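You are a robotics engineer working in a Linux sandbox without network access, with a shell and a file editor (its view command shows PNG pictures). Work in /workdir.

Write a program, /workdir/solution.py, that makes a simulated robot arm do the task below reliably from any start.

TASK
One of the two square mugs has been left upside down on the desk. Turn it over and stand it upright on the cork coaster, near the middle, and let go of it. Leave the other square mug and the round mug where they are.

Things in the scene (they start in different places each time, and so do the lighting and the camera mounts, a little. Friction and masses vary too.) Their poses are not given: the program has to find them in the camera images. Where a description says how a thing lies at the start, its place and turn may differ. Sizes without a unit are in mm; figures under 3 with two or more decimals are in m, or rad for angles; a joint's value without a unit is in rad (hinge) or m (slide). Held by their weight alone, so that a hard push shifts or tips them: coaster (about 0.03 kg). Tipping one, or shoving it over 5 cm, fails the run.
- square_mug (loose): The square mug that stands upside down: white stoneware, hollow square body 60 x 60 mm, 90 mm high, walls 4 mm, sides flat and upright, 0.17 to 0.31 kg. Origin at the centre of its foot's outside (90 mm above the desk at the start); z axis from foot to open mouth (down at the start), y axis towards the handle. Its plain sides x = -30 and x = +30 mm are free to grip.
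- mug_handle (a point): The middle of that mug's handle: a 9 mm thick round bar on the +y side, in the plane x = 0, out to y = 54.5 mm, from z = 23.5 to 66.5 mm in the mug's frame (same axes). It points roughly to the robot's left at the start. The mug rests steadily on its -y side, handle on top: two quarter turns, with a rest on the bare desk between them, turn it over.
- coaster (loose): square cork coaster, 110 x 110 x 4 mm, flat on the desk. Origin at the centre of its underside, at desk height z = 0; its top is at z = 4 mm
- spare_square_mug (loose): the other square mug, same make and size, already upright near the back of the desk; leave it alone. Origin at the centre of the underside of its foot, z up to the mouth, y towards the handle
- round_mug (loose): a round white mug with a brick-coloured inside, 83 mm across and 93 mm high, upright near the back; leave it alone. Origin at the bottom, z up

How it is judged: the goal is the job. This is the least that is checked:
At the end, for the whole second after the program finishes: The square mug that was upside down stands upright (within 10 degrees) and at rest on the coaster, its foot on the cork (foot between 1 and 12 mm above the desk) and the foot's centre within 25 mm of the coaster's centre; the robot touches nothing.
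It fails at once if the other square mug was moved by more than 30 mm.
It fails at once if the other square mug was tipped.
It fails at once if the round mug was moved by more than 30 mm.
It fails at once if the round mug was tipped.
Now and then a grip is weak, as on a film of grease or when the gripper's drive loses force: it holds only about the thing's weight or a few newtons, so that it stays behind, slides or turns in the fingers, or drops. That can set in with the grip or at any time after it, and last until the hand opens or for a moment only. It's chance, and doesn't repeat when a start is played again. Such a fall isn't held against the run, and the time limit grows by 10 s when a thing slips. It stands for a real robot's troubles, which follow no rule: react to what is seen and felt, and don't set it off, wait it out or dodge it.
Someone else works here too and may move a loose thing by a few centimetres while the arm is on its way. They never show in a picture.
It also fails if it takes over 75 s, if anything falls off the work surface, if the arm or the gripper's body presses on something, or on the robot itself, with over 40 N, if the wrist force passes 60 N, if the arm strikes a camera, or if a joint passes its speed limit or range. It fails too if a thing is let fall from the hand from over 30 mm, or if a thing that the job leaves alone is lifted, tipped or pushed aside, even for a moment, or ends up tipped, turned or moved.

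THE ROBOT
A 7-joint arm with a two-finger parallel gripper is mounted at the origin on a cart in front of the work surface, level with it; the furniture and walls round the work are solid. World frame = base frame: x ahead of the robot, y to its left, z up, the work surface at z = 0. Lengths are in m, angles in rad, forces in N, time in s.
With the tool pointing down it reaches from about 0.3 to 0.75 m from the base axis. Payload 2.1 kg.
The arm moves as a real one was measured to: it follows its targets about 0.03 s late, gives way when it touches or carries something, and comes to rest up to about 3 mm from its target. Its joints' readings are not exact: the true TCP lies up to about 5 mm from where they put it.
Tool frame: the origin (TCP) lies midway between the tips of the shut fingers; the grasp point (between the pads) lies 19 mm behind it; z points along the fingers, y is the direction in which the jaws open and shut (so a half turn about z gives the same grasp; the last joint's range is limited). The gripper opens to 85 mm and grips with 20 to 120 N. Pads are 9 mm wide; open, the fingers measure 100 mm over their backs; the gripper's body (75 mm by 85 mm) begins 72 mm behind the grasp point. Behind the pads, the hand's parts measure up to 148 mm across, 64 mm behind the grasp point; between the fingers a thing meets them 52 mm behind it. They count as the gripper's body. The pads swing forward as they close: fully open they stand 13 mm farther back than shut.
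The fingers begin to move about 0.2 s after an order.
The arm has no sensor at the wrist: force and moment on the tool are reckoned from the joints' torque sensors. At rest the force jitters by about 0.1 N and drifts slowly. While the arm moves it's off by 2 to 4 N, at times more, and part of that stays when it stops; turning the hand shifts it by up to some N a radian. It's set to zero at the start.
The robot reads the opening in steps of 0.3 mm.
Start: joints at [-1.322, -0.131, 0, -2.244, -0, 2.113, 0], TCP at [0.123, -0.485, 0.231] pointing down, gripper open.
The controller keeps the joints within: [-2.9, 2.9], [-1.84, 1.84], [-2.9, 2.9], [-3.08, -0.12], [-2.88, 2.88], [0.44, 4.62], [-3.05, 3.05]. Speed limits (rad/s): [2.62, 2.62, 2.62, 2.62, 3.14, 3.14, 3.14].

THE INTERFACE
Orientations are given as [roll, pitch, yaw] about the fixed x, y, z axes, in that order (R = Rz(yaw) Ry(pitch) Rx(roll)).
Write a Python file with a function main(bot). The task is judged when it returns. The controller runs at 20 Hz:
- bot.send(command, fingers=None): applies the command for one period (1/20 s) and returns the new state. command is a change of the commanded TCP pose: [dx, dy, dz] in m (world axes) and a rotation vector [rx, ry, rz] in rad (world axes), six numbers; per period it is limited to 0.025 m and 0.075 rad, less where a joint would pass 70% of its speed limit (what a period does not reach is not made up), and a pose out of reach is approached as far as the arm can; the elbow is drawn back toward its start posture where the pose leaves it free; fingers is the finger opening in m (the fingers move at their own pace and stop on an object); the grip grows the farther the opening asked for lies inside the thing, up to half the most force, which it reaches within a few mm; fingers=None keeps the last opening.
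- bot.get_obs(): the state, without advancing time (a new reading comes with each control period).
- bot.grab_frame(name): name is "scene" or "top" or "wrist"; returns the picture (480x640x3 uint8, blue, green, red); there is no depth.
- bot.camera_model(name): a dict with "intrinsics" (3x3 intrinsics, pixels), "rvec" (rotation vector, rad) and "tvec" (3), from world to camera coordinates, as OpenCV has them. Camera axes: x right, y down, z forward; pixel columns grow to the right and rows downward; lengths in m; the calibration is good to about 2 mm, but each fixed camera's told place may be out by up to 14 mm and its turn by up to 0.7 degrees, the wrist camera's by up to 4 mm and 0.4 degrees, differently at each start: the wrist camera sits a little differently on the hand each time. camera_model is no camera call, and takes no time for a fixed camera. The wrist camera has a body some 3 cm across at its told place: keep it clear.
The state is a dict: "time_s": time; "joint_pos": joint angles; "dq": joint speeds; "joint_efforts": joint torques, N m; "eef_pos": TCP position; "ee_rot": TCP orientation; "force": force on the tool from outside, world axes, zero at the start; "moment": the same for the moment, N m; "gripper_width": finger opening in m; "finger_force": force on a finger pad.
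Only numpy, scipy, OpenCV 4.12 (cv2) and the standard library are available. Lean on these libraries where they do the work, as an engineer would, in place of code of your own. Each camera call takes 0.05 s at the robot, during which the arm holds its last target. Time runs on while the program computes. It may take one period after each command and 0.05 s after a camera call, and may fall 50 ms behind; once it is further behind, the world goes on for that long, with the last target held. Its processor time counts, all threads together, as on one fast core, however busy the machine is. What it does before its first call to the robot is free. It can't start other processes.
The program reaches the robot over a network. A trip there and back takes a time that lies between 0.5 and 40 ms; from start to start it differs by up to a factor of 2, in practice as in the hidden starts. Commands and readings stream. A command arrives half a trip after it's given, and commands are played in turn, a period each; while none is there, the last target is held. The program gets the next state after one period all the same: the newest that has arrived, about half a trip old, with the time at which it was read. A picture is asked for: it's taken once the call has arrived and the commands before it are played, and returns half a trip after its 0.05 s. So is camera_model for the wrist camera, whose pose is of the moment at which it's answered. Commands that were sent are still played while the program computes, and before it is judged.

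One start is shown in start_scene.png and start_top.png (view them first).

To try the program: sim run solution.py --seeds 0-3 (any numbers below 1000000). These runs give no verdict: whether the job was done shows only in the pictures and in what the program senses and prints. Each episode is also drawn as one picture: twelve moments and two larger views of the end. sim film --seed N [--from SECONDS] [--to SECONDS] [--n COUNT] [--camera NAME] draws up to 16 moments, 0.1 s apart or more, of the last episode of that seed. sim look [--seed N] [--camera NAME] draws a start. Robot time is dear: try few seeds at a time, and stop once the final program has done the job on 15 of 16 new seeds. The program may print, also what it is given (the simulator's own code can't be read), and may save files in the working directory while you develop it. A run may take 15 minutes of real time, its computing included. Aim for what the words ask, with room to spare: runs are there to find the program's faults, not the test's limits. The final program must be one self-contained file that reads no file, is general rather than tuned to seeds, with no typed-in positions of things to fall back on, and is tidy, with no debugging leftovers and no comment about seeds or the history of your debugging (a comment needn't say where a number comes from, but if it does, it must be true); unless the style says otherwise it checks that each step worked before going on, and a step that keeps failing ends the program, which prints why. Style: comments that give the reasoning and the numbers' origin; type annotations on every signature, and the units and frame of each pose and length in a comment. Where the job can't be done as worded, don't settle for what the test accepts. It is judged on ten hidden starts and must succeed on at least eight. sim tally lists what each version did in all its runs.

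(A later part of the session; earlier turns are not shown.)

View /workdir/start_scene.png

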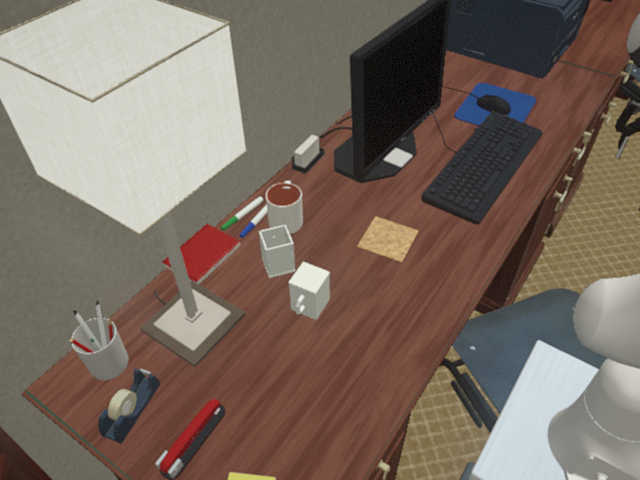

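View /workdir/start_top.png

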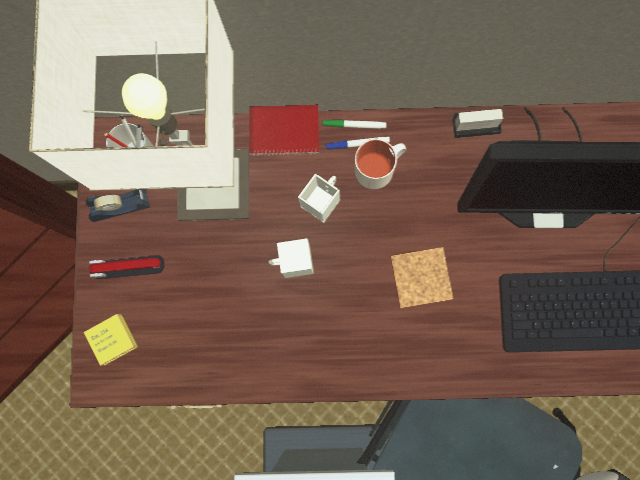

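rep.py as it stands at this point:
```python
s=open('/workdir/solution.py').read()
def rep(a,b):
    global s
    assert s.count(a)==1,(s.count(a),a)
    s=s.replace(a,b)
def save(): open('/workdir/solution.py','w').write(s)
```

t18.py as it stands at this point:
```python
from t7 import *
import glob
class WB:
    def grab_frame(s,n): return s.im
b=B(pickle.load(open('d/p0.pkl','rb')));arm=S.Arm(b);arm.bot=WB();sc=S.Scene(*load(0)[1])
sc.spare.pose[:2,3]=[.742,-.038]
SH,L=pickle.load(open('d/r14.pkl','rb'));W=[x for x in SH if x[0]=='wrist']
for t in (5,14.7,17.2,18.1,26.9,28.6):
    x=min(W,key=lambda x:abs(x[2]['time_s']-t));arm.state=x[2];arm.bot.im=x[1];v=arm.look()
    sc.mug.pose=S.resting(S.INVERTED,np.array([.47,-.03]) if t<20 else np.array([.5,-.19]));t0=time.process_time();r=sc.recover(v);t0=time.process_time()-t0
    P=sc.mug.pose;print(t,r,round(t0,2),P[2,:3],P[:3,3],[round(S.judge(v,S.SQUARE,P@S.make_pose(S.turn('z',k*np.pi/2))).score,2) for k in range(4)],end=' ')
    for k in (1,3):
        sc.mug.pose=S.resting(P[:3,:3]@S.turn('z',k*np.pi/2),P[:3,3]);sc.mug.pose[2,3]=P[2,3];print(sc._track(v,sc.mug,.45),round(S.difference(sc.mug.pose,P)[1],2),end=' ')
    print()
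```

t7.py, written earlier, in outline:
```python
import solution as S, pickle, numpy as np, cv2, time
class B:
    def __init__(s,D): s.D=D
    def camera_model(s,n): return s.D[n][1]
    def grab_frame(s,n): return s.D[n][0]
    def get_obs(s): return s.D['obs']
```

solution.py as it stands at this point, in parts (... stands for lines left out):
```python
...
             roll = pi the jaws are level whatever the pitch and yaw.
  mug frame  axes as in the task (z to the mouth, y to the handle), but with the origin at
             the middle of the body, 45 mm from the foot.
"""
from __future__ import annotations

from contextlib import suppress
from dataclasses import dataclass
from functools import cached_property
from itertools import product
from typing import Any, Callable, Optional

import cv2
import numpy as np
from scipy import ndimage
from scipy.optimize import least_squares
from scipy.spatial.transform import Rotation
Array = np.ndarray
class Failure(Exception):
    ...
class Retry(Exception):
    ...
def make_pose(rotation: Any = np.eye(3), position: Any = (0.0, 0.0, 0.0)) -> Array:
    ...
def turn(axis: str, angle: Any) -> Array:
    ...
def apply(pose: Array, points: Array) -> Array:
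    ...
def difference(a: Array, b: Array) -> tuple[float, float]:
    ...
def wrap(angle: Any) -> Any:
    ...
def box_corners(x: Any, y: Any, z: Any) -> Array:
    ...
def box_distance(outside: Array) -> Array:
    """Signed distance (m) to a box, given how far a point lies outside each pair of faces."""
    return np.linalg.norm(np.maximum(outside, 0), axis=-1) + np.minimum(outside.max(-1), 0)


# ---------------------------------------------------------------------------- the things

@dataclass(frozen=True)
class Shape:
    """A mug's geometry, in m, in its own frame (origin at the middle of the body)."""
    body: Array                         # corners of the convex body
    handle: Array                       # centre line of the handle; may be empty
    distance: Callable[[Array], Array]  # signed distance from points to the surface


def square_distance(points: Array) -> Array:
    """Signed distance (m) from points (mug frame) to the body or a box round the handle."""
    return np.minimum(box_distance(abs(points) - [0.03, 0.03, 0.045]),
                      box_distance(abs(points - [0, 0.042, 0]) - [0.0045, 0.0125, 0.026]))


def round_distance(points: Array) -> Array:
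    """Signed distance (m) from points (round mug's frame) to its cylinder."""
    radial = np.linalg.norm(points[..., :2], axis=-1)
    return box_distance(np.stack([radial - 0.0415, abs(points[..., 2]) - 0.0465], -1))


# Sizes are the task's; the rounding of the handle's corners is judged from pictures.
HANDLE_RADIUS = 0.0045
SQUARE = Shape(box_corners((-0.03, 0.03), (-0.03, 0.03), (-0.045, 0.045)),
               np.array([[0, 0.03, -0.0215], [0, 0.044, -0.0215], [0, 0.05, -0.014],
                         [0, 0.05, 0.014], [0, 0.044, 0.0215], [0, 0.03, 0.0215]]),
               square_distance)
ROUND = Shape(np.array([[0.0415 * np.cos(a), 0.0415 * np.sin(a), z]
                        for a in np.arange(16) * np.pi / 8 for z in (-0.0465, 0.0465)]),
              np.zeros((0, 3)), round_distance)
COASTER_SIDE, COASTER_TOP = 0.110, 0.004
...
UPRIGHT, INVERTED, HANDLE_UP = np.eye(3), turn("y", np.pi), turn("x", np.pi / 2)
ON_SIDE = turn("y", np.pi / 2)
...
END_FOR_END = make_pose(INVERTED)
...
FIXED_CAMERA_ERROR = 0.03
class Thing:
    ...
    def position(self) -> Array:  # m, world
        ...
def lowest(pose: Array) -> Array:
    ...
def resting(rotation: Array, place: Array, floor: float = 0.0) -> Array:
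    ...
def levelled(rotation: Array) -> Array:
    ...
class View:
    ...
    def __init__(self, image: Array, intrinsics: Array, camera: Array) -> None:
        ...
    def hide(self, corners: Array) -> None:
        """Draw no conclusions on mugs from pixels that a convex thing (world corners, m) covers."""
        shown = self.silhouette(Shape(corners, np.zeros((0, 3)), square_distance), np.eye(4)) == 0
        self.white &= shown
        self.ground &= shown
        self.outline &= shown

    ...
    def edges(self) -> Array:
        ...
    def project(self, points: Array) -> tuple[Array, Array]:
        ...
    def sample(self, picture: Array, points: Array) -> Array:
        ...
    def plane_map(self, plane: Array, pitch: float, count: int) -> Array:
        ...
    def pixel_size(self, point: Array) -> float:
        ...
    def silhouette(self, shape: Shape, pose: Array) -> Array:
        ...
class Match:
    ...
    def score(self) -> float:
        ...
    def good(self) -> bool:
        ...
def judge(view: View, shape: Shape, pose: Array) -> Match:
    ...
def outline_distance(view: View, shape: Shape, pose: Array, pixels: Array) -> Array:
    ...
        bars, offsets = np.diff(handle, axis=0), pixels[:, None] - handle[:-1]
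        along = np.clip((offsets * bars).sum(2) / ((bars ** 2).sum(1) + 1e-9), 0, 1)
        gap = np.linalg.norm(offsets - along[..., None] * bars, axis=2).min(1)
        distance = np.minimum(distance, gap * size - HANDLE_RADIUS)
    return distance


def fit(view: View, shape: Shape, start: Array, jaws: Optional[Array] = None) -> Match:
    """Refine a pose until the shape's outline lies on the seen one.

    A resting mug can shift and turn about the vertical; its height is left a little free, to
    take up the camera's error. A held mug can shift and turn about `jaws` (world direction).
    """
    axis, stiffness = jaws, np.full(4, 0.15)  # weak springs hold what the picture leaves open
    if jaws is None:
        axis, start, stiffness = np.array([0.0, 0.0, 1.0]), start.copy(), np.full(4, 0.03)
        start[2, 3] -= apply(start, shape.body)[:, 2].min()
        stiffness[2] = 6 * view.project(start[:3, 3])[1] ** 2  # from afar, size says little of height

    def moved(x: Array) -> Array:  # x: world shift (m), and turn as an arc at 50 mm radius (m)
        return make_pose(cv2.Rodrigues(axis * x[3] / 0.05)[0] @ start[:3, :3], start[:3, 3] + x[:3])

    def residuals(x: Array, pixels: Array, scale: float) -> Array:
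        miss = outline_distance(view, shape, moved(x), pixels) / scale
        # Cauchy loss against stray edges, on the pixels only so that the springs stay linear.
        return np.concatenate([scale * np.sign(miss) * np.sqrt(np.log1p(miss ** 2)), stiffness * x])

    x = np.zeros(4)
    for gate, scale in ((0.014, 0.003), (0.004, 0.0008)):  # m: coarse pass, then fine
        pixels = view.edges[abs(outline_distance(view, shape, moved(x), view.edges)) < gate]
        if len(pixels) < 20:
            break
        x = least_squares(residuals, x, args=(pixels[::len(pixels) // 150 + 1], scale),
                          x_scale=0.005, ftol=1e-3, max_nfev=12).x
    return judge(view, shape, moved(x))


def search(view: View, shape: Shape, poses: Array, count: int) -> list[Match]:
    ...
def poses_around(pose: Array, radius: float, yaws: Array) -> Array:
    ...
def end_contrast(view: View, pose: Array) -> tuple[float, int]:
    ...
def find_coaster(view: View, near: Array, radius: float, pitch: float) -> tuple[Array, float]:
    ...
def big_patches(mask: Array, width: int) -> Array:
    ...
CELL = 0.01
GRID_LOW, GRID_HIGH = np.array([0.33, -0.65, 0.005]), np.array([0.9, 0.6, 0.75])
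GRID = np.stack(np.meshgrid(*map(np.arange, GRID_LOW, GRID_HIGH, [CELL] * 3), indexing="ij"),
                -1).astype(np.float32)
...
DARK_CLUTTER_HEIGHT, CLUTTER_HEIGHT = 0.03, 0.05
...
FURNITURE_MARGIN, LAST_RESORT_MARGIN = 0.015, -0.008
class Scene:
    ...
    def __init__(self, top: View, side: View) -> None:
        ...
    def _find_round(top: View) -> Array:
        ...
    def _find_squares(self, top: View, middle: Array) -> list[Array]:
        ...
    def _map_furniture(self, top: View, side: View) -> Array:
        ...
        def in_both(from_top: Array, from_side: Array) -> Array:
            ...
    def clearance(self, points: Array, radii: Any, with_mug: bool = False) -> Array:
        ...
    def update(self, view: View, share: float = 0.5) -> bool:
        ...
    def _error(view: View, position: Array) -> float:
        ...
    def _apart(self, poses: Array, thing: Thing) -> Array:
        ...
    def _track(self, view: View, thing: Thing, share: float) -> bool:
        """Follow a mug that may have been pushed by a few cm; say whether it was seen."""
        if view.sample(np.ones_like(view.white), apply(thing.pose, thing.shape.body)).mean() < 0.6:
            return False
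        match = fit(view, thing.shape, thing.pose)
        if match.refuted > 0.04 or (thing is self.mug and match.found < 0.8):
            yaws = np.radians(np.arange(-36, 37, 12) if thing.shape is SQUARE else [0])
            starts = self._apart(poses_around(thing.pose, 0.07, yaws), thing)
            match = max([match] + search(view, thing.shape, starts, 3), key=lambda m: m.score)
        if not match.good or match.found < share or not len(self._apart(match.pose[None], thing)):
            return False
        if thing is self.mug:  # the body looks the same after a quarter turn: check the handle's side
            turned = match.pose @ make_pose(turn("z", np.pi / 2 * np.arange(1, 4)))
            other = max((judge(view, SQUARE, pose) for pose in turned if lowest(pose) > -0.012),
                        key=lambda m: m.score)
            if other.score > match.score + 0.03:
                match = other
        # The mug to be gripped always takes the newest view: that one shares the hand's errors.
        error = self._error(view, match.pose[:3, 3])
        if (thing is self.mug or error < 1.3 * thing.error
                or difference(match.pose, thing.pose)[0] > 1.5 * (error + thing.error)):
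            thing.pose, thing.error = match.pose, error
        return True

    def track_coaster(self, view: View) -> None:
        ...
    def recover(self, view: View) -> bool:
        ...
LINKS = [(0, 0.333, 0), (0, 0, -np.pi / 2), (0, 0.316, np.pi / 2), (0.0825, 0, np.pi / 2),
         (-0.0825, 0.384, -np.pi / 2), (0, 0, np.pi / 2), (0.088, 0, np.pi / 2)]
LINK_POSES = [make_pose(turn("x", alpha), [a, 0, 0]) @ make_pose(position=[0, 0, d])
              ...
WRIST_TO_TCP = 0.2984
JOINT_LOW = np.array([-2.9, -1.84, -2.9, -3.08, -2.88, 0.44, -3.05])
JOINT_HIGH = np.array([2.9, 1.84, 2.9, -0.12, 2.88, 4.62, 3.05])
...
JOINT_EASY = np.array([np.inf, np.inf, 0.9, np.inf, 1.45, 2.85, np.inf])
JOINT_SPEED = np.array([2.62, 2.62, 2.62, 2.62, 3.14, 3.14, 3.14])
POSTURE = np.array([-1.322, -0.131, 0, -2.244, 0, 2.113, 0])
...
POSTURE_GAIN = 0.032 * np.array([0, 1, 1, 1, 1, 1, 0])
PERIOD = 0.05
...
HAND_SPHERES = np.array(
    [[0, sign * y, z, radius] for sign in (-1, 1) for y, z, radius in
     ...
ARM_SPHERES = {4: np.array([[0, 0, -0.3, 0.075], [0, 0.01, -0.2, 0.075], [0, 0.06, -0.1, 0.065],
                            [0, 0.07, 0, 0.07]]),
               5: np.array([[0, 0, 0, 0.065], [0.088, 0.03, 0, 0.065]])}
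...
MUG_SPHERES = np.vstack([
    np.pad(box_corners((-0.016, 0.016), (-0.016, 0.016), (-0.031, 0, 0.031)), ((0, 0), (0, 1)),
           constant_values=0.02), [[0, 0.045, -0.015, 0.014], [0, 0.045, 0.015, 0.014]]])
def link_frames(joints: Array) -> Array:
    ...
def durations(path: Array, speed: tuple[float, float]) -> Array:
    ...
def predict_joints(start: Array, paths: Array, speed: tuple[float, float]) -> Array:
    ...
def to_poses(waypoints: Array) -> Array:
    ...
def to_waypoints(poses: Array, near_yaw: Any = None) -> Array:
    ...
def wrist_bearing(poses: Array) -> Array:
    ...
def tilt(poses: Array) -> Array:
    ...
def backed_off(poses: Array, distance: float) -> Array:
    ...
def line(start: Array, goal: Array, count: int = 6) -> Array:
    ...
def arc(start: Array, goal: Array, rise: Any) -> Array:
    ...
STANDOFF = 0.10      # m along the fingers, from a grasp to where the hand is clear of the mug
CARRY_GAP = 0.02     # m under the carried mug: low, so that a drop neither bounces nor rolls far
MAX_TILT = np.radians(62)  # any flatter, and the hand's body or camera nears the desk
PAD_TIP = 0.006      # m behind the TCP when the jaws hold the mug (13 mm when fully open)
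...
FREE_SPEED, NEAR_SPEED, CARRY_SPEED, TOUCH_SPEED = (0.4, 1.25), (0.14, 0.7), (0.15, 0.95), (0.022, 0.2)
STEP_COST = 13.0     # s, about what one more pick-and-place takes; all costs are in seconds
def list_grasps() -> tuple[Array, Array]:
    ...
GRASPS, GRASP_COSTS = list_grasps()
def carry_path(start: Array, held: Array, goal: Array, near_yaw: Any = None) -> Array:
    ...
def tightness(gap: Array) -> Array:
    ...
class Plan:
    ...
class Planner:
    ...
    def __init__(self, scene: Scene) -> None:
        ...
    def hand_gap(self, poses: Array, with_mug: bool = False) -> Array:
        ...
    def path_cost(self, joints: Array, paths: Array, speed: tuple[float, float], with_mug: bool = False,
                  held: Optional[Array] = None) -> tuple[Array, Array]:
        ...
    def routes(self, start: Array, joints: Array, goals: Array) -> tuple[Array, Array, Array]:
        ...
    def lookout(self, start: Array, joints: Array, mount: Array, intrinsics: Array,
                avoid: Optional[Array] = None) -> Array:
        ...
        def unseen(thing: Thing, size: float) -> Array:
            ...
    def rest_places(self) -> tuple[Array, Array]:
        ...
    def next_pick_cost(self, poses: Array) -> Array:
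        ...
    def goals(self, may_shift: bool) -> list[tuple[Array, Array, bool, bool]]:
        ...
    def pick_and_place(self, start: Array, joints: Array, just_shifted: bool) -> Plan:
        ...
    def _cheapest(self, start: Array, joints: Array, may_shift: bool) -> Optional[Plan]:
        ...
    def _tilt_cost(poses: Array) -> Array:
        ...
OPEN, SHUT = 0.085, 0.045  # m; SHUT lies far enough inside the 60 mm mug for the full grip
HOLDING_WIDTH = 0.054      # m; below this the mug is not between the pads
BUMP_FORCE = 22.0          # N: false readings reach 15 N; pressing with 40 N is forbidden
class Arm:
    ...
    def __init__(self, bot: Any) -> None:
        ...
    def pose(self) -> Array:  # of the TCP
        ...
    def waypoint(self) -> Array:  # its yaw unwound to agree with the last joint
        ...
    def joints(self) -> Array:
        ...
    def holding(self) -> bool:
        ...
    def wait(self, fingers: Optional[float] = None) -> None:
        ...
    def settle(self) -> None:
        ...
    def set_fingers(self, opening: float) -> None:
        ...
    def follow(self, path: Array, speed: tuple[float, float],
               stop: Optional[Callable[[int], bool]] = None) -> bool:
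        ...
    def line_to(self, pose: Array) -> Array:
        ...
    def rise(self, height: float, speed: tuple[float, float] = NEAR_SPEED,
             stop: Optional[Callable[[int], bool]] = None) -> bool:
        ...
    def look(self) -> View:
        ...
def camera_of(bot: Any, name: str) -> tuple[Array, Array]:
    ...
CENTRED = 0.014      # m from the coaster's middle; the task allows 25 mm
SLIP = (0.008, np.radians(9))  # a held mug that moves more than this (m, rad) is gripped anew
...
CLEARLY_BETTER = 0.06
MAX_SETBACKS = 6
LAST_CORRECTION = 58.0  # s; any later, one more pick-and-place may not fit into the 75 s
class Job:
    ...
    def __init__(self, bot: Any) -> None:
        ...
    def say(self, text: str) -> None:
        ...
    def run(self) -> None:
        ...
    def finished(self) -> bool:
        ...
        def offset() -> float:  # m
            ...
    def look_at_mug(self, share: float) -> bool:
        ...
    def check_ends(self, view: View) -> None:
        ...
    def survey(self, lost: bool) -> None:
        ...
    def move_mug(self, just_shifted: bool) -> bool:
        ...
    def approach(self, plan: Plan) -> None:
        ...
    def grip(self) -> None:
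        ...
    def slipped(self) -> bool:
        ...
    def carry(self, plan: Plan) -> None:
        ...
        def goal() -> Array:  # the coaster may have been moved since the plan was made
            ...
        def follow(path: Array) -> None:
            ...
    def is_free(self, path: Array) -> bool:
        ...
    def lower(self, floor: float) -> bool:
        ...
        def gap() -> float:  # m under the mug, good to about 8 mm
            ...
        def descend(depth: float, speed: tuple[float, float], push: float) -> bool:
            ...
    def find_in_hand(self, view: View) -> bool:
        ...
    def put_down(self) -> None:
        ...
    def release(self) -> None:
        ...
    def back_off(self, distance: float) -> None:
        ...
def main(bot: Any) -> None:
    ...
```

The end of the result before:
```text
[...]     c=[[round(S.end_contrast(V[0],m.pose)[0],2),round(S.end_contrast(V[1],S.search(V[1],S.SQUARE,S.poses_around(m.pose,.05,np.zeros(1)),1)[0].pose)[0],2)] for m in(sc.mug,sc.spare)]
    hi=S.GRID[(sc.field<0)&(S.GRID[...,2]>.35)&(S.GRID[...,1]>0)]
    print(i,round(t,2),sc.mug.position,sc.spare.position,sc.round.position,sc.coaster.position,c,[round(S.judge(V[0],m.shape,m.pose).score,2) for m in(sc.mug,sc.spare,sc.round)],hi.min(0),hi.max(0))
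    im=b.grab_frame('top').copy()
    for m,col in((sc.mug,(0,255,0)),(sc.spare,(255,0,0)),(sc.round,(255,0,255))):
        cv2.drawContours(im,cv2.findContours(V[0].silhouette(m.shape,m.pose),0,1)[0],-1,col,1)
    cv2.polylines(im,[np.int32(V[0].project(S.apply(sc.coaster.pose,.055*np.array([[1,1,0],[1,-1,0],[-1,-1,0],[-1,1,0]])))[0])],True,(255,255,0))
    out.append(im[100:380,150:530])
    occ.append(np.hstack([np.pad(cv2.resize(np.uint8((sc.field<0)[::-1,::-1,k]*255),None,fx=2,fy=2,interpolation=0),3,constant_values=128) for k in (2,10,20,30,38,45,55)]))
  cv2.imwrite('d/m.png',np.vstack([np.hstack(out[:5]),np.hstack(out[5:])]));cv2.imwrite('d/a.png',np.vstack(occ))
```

```bash
cd /workdir && cat > e1.py <<'E'
from rep import *
rep('''            turned = match.pose @ make_pose(turn("z", np.pi / 2 * np.arange(1, 4)))
            other = max((judge(view, SQUARE, pose) for pose in turned if lowest(pose) > -0.012),
                        key=lambda m: m.score)
            if other.score > match.score + 0.03:
                match = other
''','''            turned = match.pose @ make_pose(turn("z", np.pi / 2 * np.arange(4)))
            shown = [handle_shown(view, pose) * (lowest(pose) > -0.012) for pose in turned]
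            if max(shown) > 2 * shown[0] + 0.03:  # a whole handle has about 0.14 m of outline
                other = fit(view, SQUARE, turned[np.argmax(shown)])
                match = other if other.good else match
''')
rep('''def fit(view: View, shape''','''def handle_shown(view: View, pose: Array) -> float:
    """Length (m) of seen outline that the square mug's handle explains, and its body does not."""
    whole, body = (outline_distance(view, shape, pose, view.edges) for shape in (SQUARE, Shape(SQUARE.body)))
    count = np.count_nonzero((abs(whole) < 0.0025) & (body > 0.005))
    return 2 * count * view.pixel_size(pose[:3, 3])  # `edges` has every second pixel


def fit(view: View, shape''')
rep('''    body: Array                         # corners of the convex body
    handle: Array                       # centre line of the handle; may be empty
    distance: Callable[[Array], Array]  # signed distance from points to the surface
''','''    body: Array  # corners of the convex body
    handle: Array = field(default_factory=lambda: np.zeros((0, 3)))  # its centre line
    distance: Optional[Callable[[Array], Array]] = None  # signed, from points to the surface
''')
rep('import dataclass\n','import dataclass, field\n')
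rep('''              np.zeros((0, 3)), round_distance)''','''              distance=round_distance)''')
rep('Shape(corners, np.zeros((0, 3)), square_distance)','Shape(corners)')
rep('''"""A mug's geometry, in m, in its own frame (origin at the middle of the body)."""''','''"""A thing's geometry, in m, in its own frame (origin at the middle of the body)."""''')
save()
E
python3 e1.py; sed -i 's/\[round(S.judge(v,S.SQUARE,P@S.make_pose(S.turn(.z.,k\*np.pi\/2))).score,2) for k/[round(S.handle_shown(v,P@S.make_pose(S.turn("z",k*np.pi\/2))),3) for k/' t18.py; python3 t18.py
cat > t19.py <<'E'
from t7 import *
class WB:
    def grab_frame(s,n): return s.im
b=B(pickle.load(open('d/p0.pkl','rb')));arm=S.Arm(b);arm.bot=WB();sc=S.Scene(*load(0)[1])
sc.spare.pose[:2,3]=[.742,-.038]
SH,L=pickle.load(open('d/r14.pkl','rb'));W=[x for x in SH if x[0]=='wrist'];o=[]
for t in (14.7,17.2,18.1):
    x=min(W,key=lambda x:abs(x[2]['time_s']-t));arm.state=x[2];arm.bot.im=x[1];v=arm.look()
    sc.mug.pose=S.resting(S.INVERTED,np.array([.47,-.03]));r=sc.recover(v);sc._track(v,sc.mug,.45);P=sc.mug.pose;print(P[2,:3],S.judge(v,S.SQUARE,P))
    im=x[1].copy();cv2.drawContours(im,cv2.findContours(v.silhouette(S.SQUARE,P),0,1)[0],-1,(0,255,0),1)
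    for p in v.edges: cv2.circle(im,tuple(map(int,p)),1,(0,0,255))
    o.append(im)
cv2.imwrite('d/a.png',np.hstack(o))
E
python3 t19.py
```

View /workdir/d/a.png

```text
5 True 0.31 [-0.  0. -1.] [ 0.469 -0.027  0.046] [np.float64(0.067), np.float64(0.0), np.float64(0.0), np.float64(0.0)] True 0.0 True 0.0 
14.7 True 0.71 [ 1.  0. -0.] [ 0.429 -0.04   0.032] [np.float64(0.05), np.float64(0.0), np.float64(0.0), np.float64(0.0)] True 0.0 True 0.0 
17.2 True 0.35 [-0.  1. -0.] [ 0.425 -0.043  0.03 ] [np.float64(0.0), np.float64(0.049), np.float64(0.0), np.float64(0.0)] True 1.57 False 1.57 
18.1 True 0.31 [-0.  1. -0.] [ 0.426 -0.043  0.031] [np.float64(0.0), np.float64(0.042), np.float64(0.0), np.float64(0.0)] True 1.57 False 1.57 
26.9 True 0.32 [-0.  0. -1.] [ 0.5   -0.188  0.051] [np.float64(0.0), np.float64(0.049), np.float64(0.0), np.float64(0.0)] True 1.58 False 1.57 
28.6 True 0.55 [-0.  0. -1.] [ 0.498 -0.193  0.047] [np.float64(0.042), np.float64(0.0), np.float64(0.0), np.float64(0.0)] True 0.0 False 1.57 
[ 1.  0. -0.] Match(pose=array([[ 0.   ,  0.983,  0.182,  0.429],
       [ 0.   , -0.182,  0.983, -0.04 ],
       [ 1.   ,  0.   , -0.   ,  0.032],
       [ 0.   ,  0.   ,  0.   ,  1.   ]]), found=0.9429133858267716, refuted=0.05708661417322835)
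[ 1.  0. -0.] Match(pose=array([[-0.   ,  0.984,  0.181,  0.425],
       [ 0.   , -0.181,  0.984, -0.043],
       [ 1.   ,  0.   , -0.   ,  0.03 ],
       [ 0.   ,  0.   ,  0.   ,  1.   ]]), found=0.8835616438356164, refuted=0.11643835616438356)
[ 1.  0. -0.] Match(pose=array([[-0.   ,  0.983,  0.183,  0.426],
       [ 0.   , -0.183,  0.983, -0.043],
       [ 1.   ,  0.   , -0.   ,  0.03 ],
       [ 0.   ,  0.   ,  0.   ,  1.   ]]), found=0.8872832369942196, refuted=0.07514450867052024)
```

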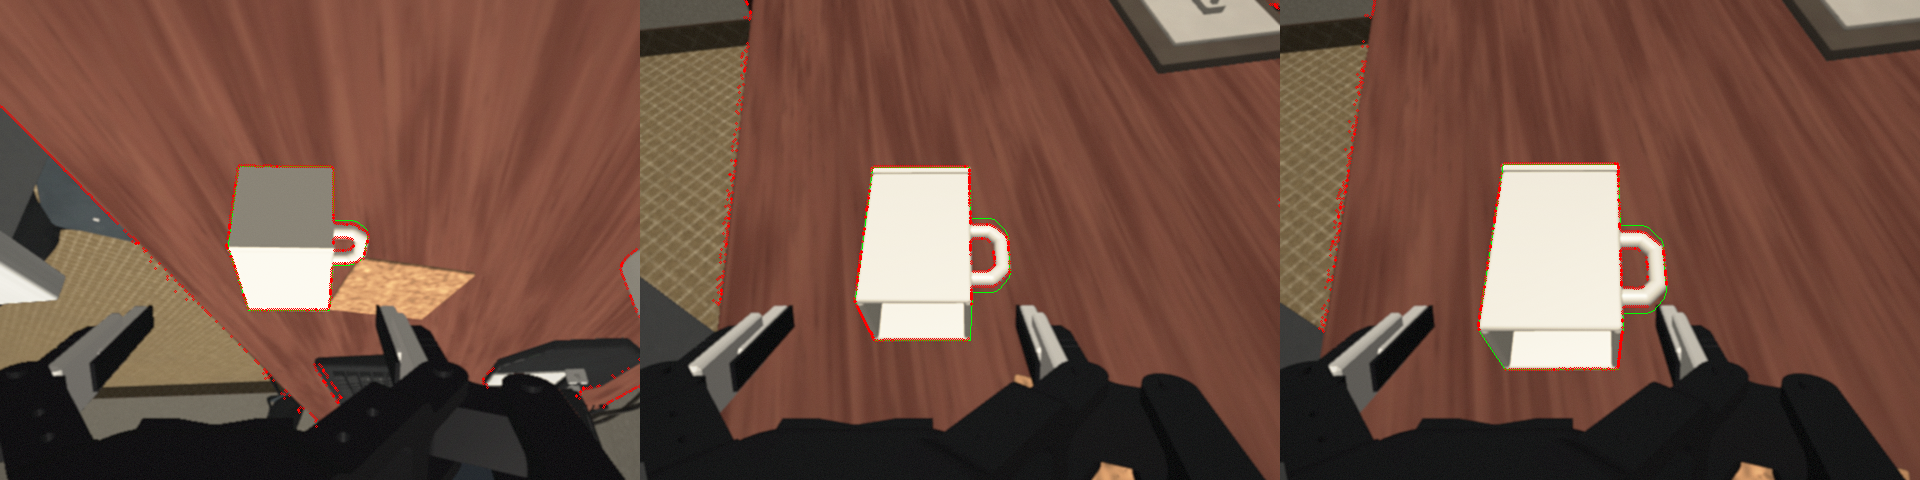

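```bash
cd /workdir && cat > e1.py <<'E'
from rep import *
rep('''np.array([[0, 0.03, -0.0215], [0, 0.044, -0.0215], [0, 0.05, -0.014],
                         [0, 0.05, 0.014], [0, 0.044, 0.0215], [0, 0.03, 0.0215]]),''','''np.array([[0, 0.03, -0.017], [0, 0.043, -0.017], [0, 0.05, -0.01],
                         [0, 0.05, 0.01], [0, 0.043, 0.017], [0, 0.03, 0.017]]),''')
rep('[0.0045, 0.0125, 0.026]','[0.0045, 0.0125, 0.0215]')
rep('# a whole handle has about 0.14 m of outline','# a whole handle has about 0.1 m of outline')
save()
E
python3 e1.py; python3 t18.py; python3 t19.py | grep -o 'found.*'; python3 t7.py; cat t8.py t15.py
```

View /workdir/d/a.png

```text
5 True 0.3 [-0.  0. -1.] [ 0.469 -0.027  0.046] [np.float64(0.078), np.float64(0.0), np.float64(0.0), np.float64(0.0)] True 0.0 True 0.0 
14.7 True 0.41 [-1.  0.  0.] [ 0.429 -0.04   0.033] [np.float64(0.07), np.float64(0.0), np.float64(0.0), np.float64(0.0)] True 0.0 True 0.0 
17.2 True 0.47 [ 1.  0. -0.] [ 0.425 -0.043  0.03 ] [np.float64(0.091), np.float64(0.0), np.float64(0.0), np.float64(0.0)] True 0.0 True 0.0 
18.1 True 0.37 [-1.  0.  0.] [ 0.426 -0.043  0.031] [np.float64(0.08), np.float64(0.0), np.float64(0.0), np.float64(0.0)] True 0.0 True 0.0 
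26.9 True 0.29 [-0.  0. -1.] [ 0.5   -0.188  0.051] [np.float64(0.0), np.float64(0.09), np.float64(0.0), np.float64(0.0)] True 1.57 False 1.57 
28.6 True 0.27 [-0.  0. -1.] [ 0.498 -0.193  0.047] [np.float64(0.042), np.float64(0.0), np.float64(0.0), np.float64(0.0)] True 0.0 False 1.57 
found=1.0, refuted=0.0)
found=1.0, refuted=0.0)
found=0.9811866859623734, refuted=0.0)
0 0.74 [0.544 0.001 0.045] [0.708 0.038 0.045] [ 0.772 -0.208  0.046] [ 0.554 -0.16   0.004] [[0.01, 0.0], [0.53, 0.32]] [1.0, 1.0, 1.0] [0.58  0.07  0.355] [0.9   0.34  0.695]
1 0.72 [0.479 0.187 0.045] [0.675 0.008 0.045] [ 0.716 -0.104  0.047] [ 0.502 -0.213  0.004] [[0.0, 0.01], [0.53, 0.23]] [0.98, 1.0, 0.77] [0.57  0.08  0.355] [0.9   0.36  0.685]
2 1.06 [ 0.597 -0.07   0.045] [0.704 0.007 0.045] [ 0.715 -0.135  0.047] [ 0.42  -0.171  0.004] [[0.0, 0.01], [0.53, 0.4]] [1.0, 1.0, 0.99] [0.58  0.07  0.355] [0.9   0.35  0.695]
3 0.87 [ 0.497 -0.124  0.045] [ 0.715 -0.012  0.045] [ 0.709 -0.153  0.047] [ 0.433 -0.241  0.004] [[0.0, 0.01], [0.52, 0.29]] [1.0, 1.0, 0.94] [0.57  0.08  0.355] [0.9   0.35  0.715]
4 1.25 [ 0.519 -0.064  0.045] [0.692 0.006 0.045] [ 0.709 -0.172  0.047] [ 0.464 -0.211  0.004] [[0.0, 0.02], [0.54, 0.38]] [1.0, 1.0, 0.96] [0.57  0.08  0.355] [0.9   0.35  0.695]
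5 1.24 [0.471 0.075 0.045] [0.594 0.174 0.045] [ 0.733 -0.124  0.046] [ 0.434 -0.217  0.004] [[0.0, 0.0], [0.4, 0.23]] [1.0, 1.0, 0.62] [0.58  0.07  0.355] [0.9   0.35  0.675]
6 1.26 [ 0.514 -0.052  0.045] [0.712 0.006 0.045] [ 0.698 -0.14   0.046] [ 0.51  -0.259  0.004] [[0.0, 0.01], [0.54, 0.23]] [1.0, 0.98, 0.9] [0.57  0.08  0.355] [0.9   0.36  0.695]
7 0.92 [ 0.479 -0.112  0.045] [0.693 0.009 0.045] [ 0.709 -0.203  0.047] [ 0.492 -0.297  0.004] [[0.02, 0.01], [0.37, 0.35]] [1.0, 1.0, 0.77] [0.58  0.07  0.355] [0.9   0.34  0.695]
8 0.7 [0.453 0.035 0.045] [0.563 0.092 0.045] [ 0.714 -0.205  0.046] [ 0.539 -0.182  0.004] [[0.0, 0.02], [0.53, 0.34]] [1.0, 1.0, 0.99] [0.58  0.07  0.355] [0.9   0.35  0.675]
9 0.68 [0.646 0.062 0.045] [0.751 0.057 0.045] [ 0.757 -0.19   0.046] [ 0.567 -0.277  0.004] [[0.0, 0.0], [0.47, 0.21]] [1.0, 1.0, 0.96] [0.58  0.08  0.355] [0.9   0.36  0.685]
from t7 import *
L,SH=pickle.load(open('d/exp.pkl','rb'))
class WB:
    def __init__(s,x): s.x=x
    def get_obs(s): return s.x[3]
    def camera_model(s,n): return s.x[2]
    def grab_frame(s,n): return s.x[1]
sc=S.Scene(*load(1)[1]);o=[];held=None
for x in SH:
    a=S.Arm(WB(x));t=time.process_time();v=a.look();t1=time.process_time()-t;tag=x[0]
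    if tag[1:] in('lift','turned','down'):
        m=S.fit(v,S.SQUARE,a.pose@held,a.pose[:3,1]);d=S.difference(np.linalg.inv(a.pose)@m.pose,held);P=m.pose
        sc.mug.pose=S.resting(S.levelled(P[:3,:3]),P[:3,3])
        if tag=='bturned':
            for dx in([0,0],[.03,0],[-.03,0],[0,.03],[0,-.03]):
                p,l=S.find_coaster(v,S.make_pose(position=[*dx,0])@sc.coaster.pose,.07,.002);print('   ',dx,p[:3,3],l)
    else:
        d=sc.update(v);P=sc.mug.pose;m=S.judge(v,S.SQUARE,P);held=np.linalg.inv(a.pose)@P
    print(tag,'%.3f %.3f'%(t1,time.process_time()-t),np.round(np.float64(d),4),P[:3,3],'%.2f %.2f'%(m.found,m.refuted),np.round(S.end_contrast(v,P),2),*[(k.position[:2],round(k.error,4)) for k in(sc.spare,sc.round,sc.coaster)])
    im=x[1].copy();im[~v.white&S.View(x[1],a.intrinsics,v.camera).white]=(200,0,0)
    for sh,p,col in((S.SQUARE,P,(0,255,0)),(S.SQUARE,sc.spare.pose,(255,0,0)),(S.ROUND,sc.round.pose,(255,0,255))):
        cv2.drawContours(im,cv2.findContours(v.silhouette(sh,p),0,1)[0],-1,col,1)
    cv2.polylines(im,[np.int32(v.project(S.apply(sc.coaster.pose,.055*np.array([[1,1,0],[1,-1,0],[-1,-1,0],[-1,1,0]])))[0])],True,(255,255,0))
    if tag in('look','apre','alift','aback','look2','bpre','bturned','bback','end'):o.append(im)
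cv2.imwrite('d/b.png',np.vstack([np.hstack(o[i:i+3]) for i in(0,3,6)]))
from t7 import *
import sys
D=pickle.load(open('d/p0.pkl','rb'));a0=S.Arm(B(D))
class WB:
    def grab_frame(s,n): return s.im
for r,p in((0,0),(1,9)):
    SH,L=pickle.load(open(f'd/r{r}.pkl','rb'));arm=S.Arm(B(pickle.load(open(f'd/p{p}.pkl','rb'))));arm.bot=WB()
    j=S.Job.__new__(S.Job);j.arm=arm;new=True
    for n,im,o in SH:
        if n!='wrist':continue
        arm.state=o;arm.bot.im=im
        if not arm.holding:new=True;continue
        v=arm.look()
        if new:
            c=[arm.pose@np.linalg.inv(G) for G in S.GRASPS[S.GRASP_COSTS==0]];c=[S.resting(S.levelled(M[:3,:3]),M[:3,3]) for M in c if S.difference(M,S.resting(S.levelled(M[:3,:3]),M[:3,3]))[1]<.05 and abs(S.lowest(M))<.012]
            ms=[S.fit(v,S.SQUARE,M) for M in c];m=max(ms,key=lambda m:m.score-20*abs(np.linalg.norm(m.pose[:3,3]-arm.pose[:3,3])-.006));j.gripped=j.held=np.linalg.inv(arm.pose)@m.pose;new=False;print('\ngrip',round(o['time_s'],1),round(m.found,2),end=' | ');continue
        s=j.slipped();d=S.difference(j.held,j.gripped);m=S.judge(v,S.SQUARE,arm.pose@j.held)
        t=time.process_time();j.find_in_hand(v);t=time.process_time()-t;d2=S.difference(j.held,j.gripped)
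        print('%s%.1f/%.1f f%.2f r%.2f (%.0f/%.0f)'%('SLIP'*int(s),d[0]*1e3,np.degrees(d[1]),m.found,m.refuted,d2[0]*1e3,np.degrees(d2[1])),end='; ')
print(t)
```

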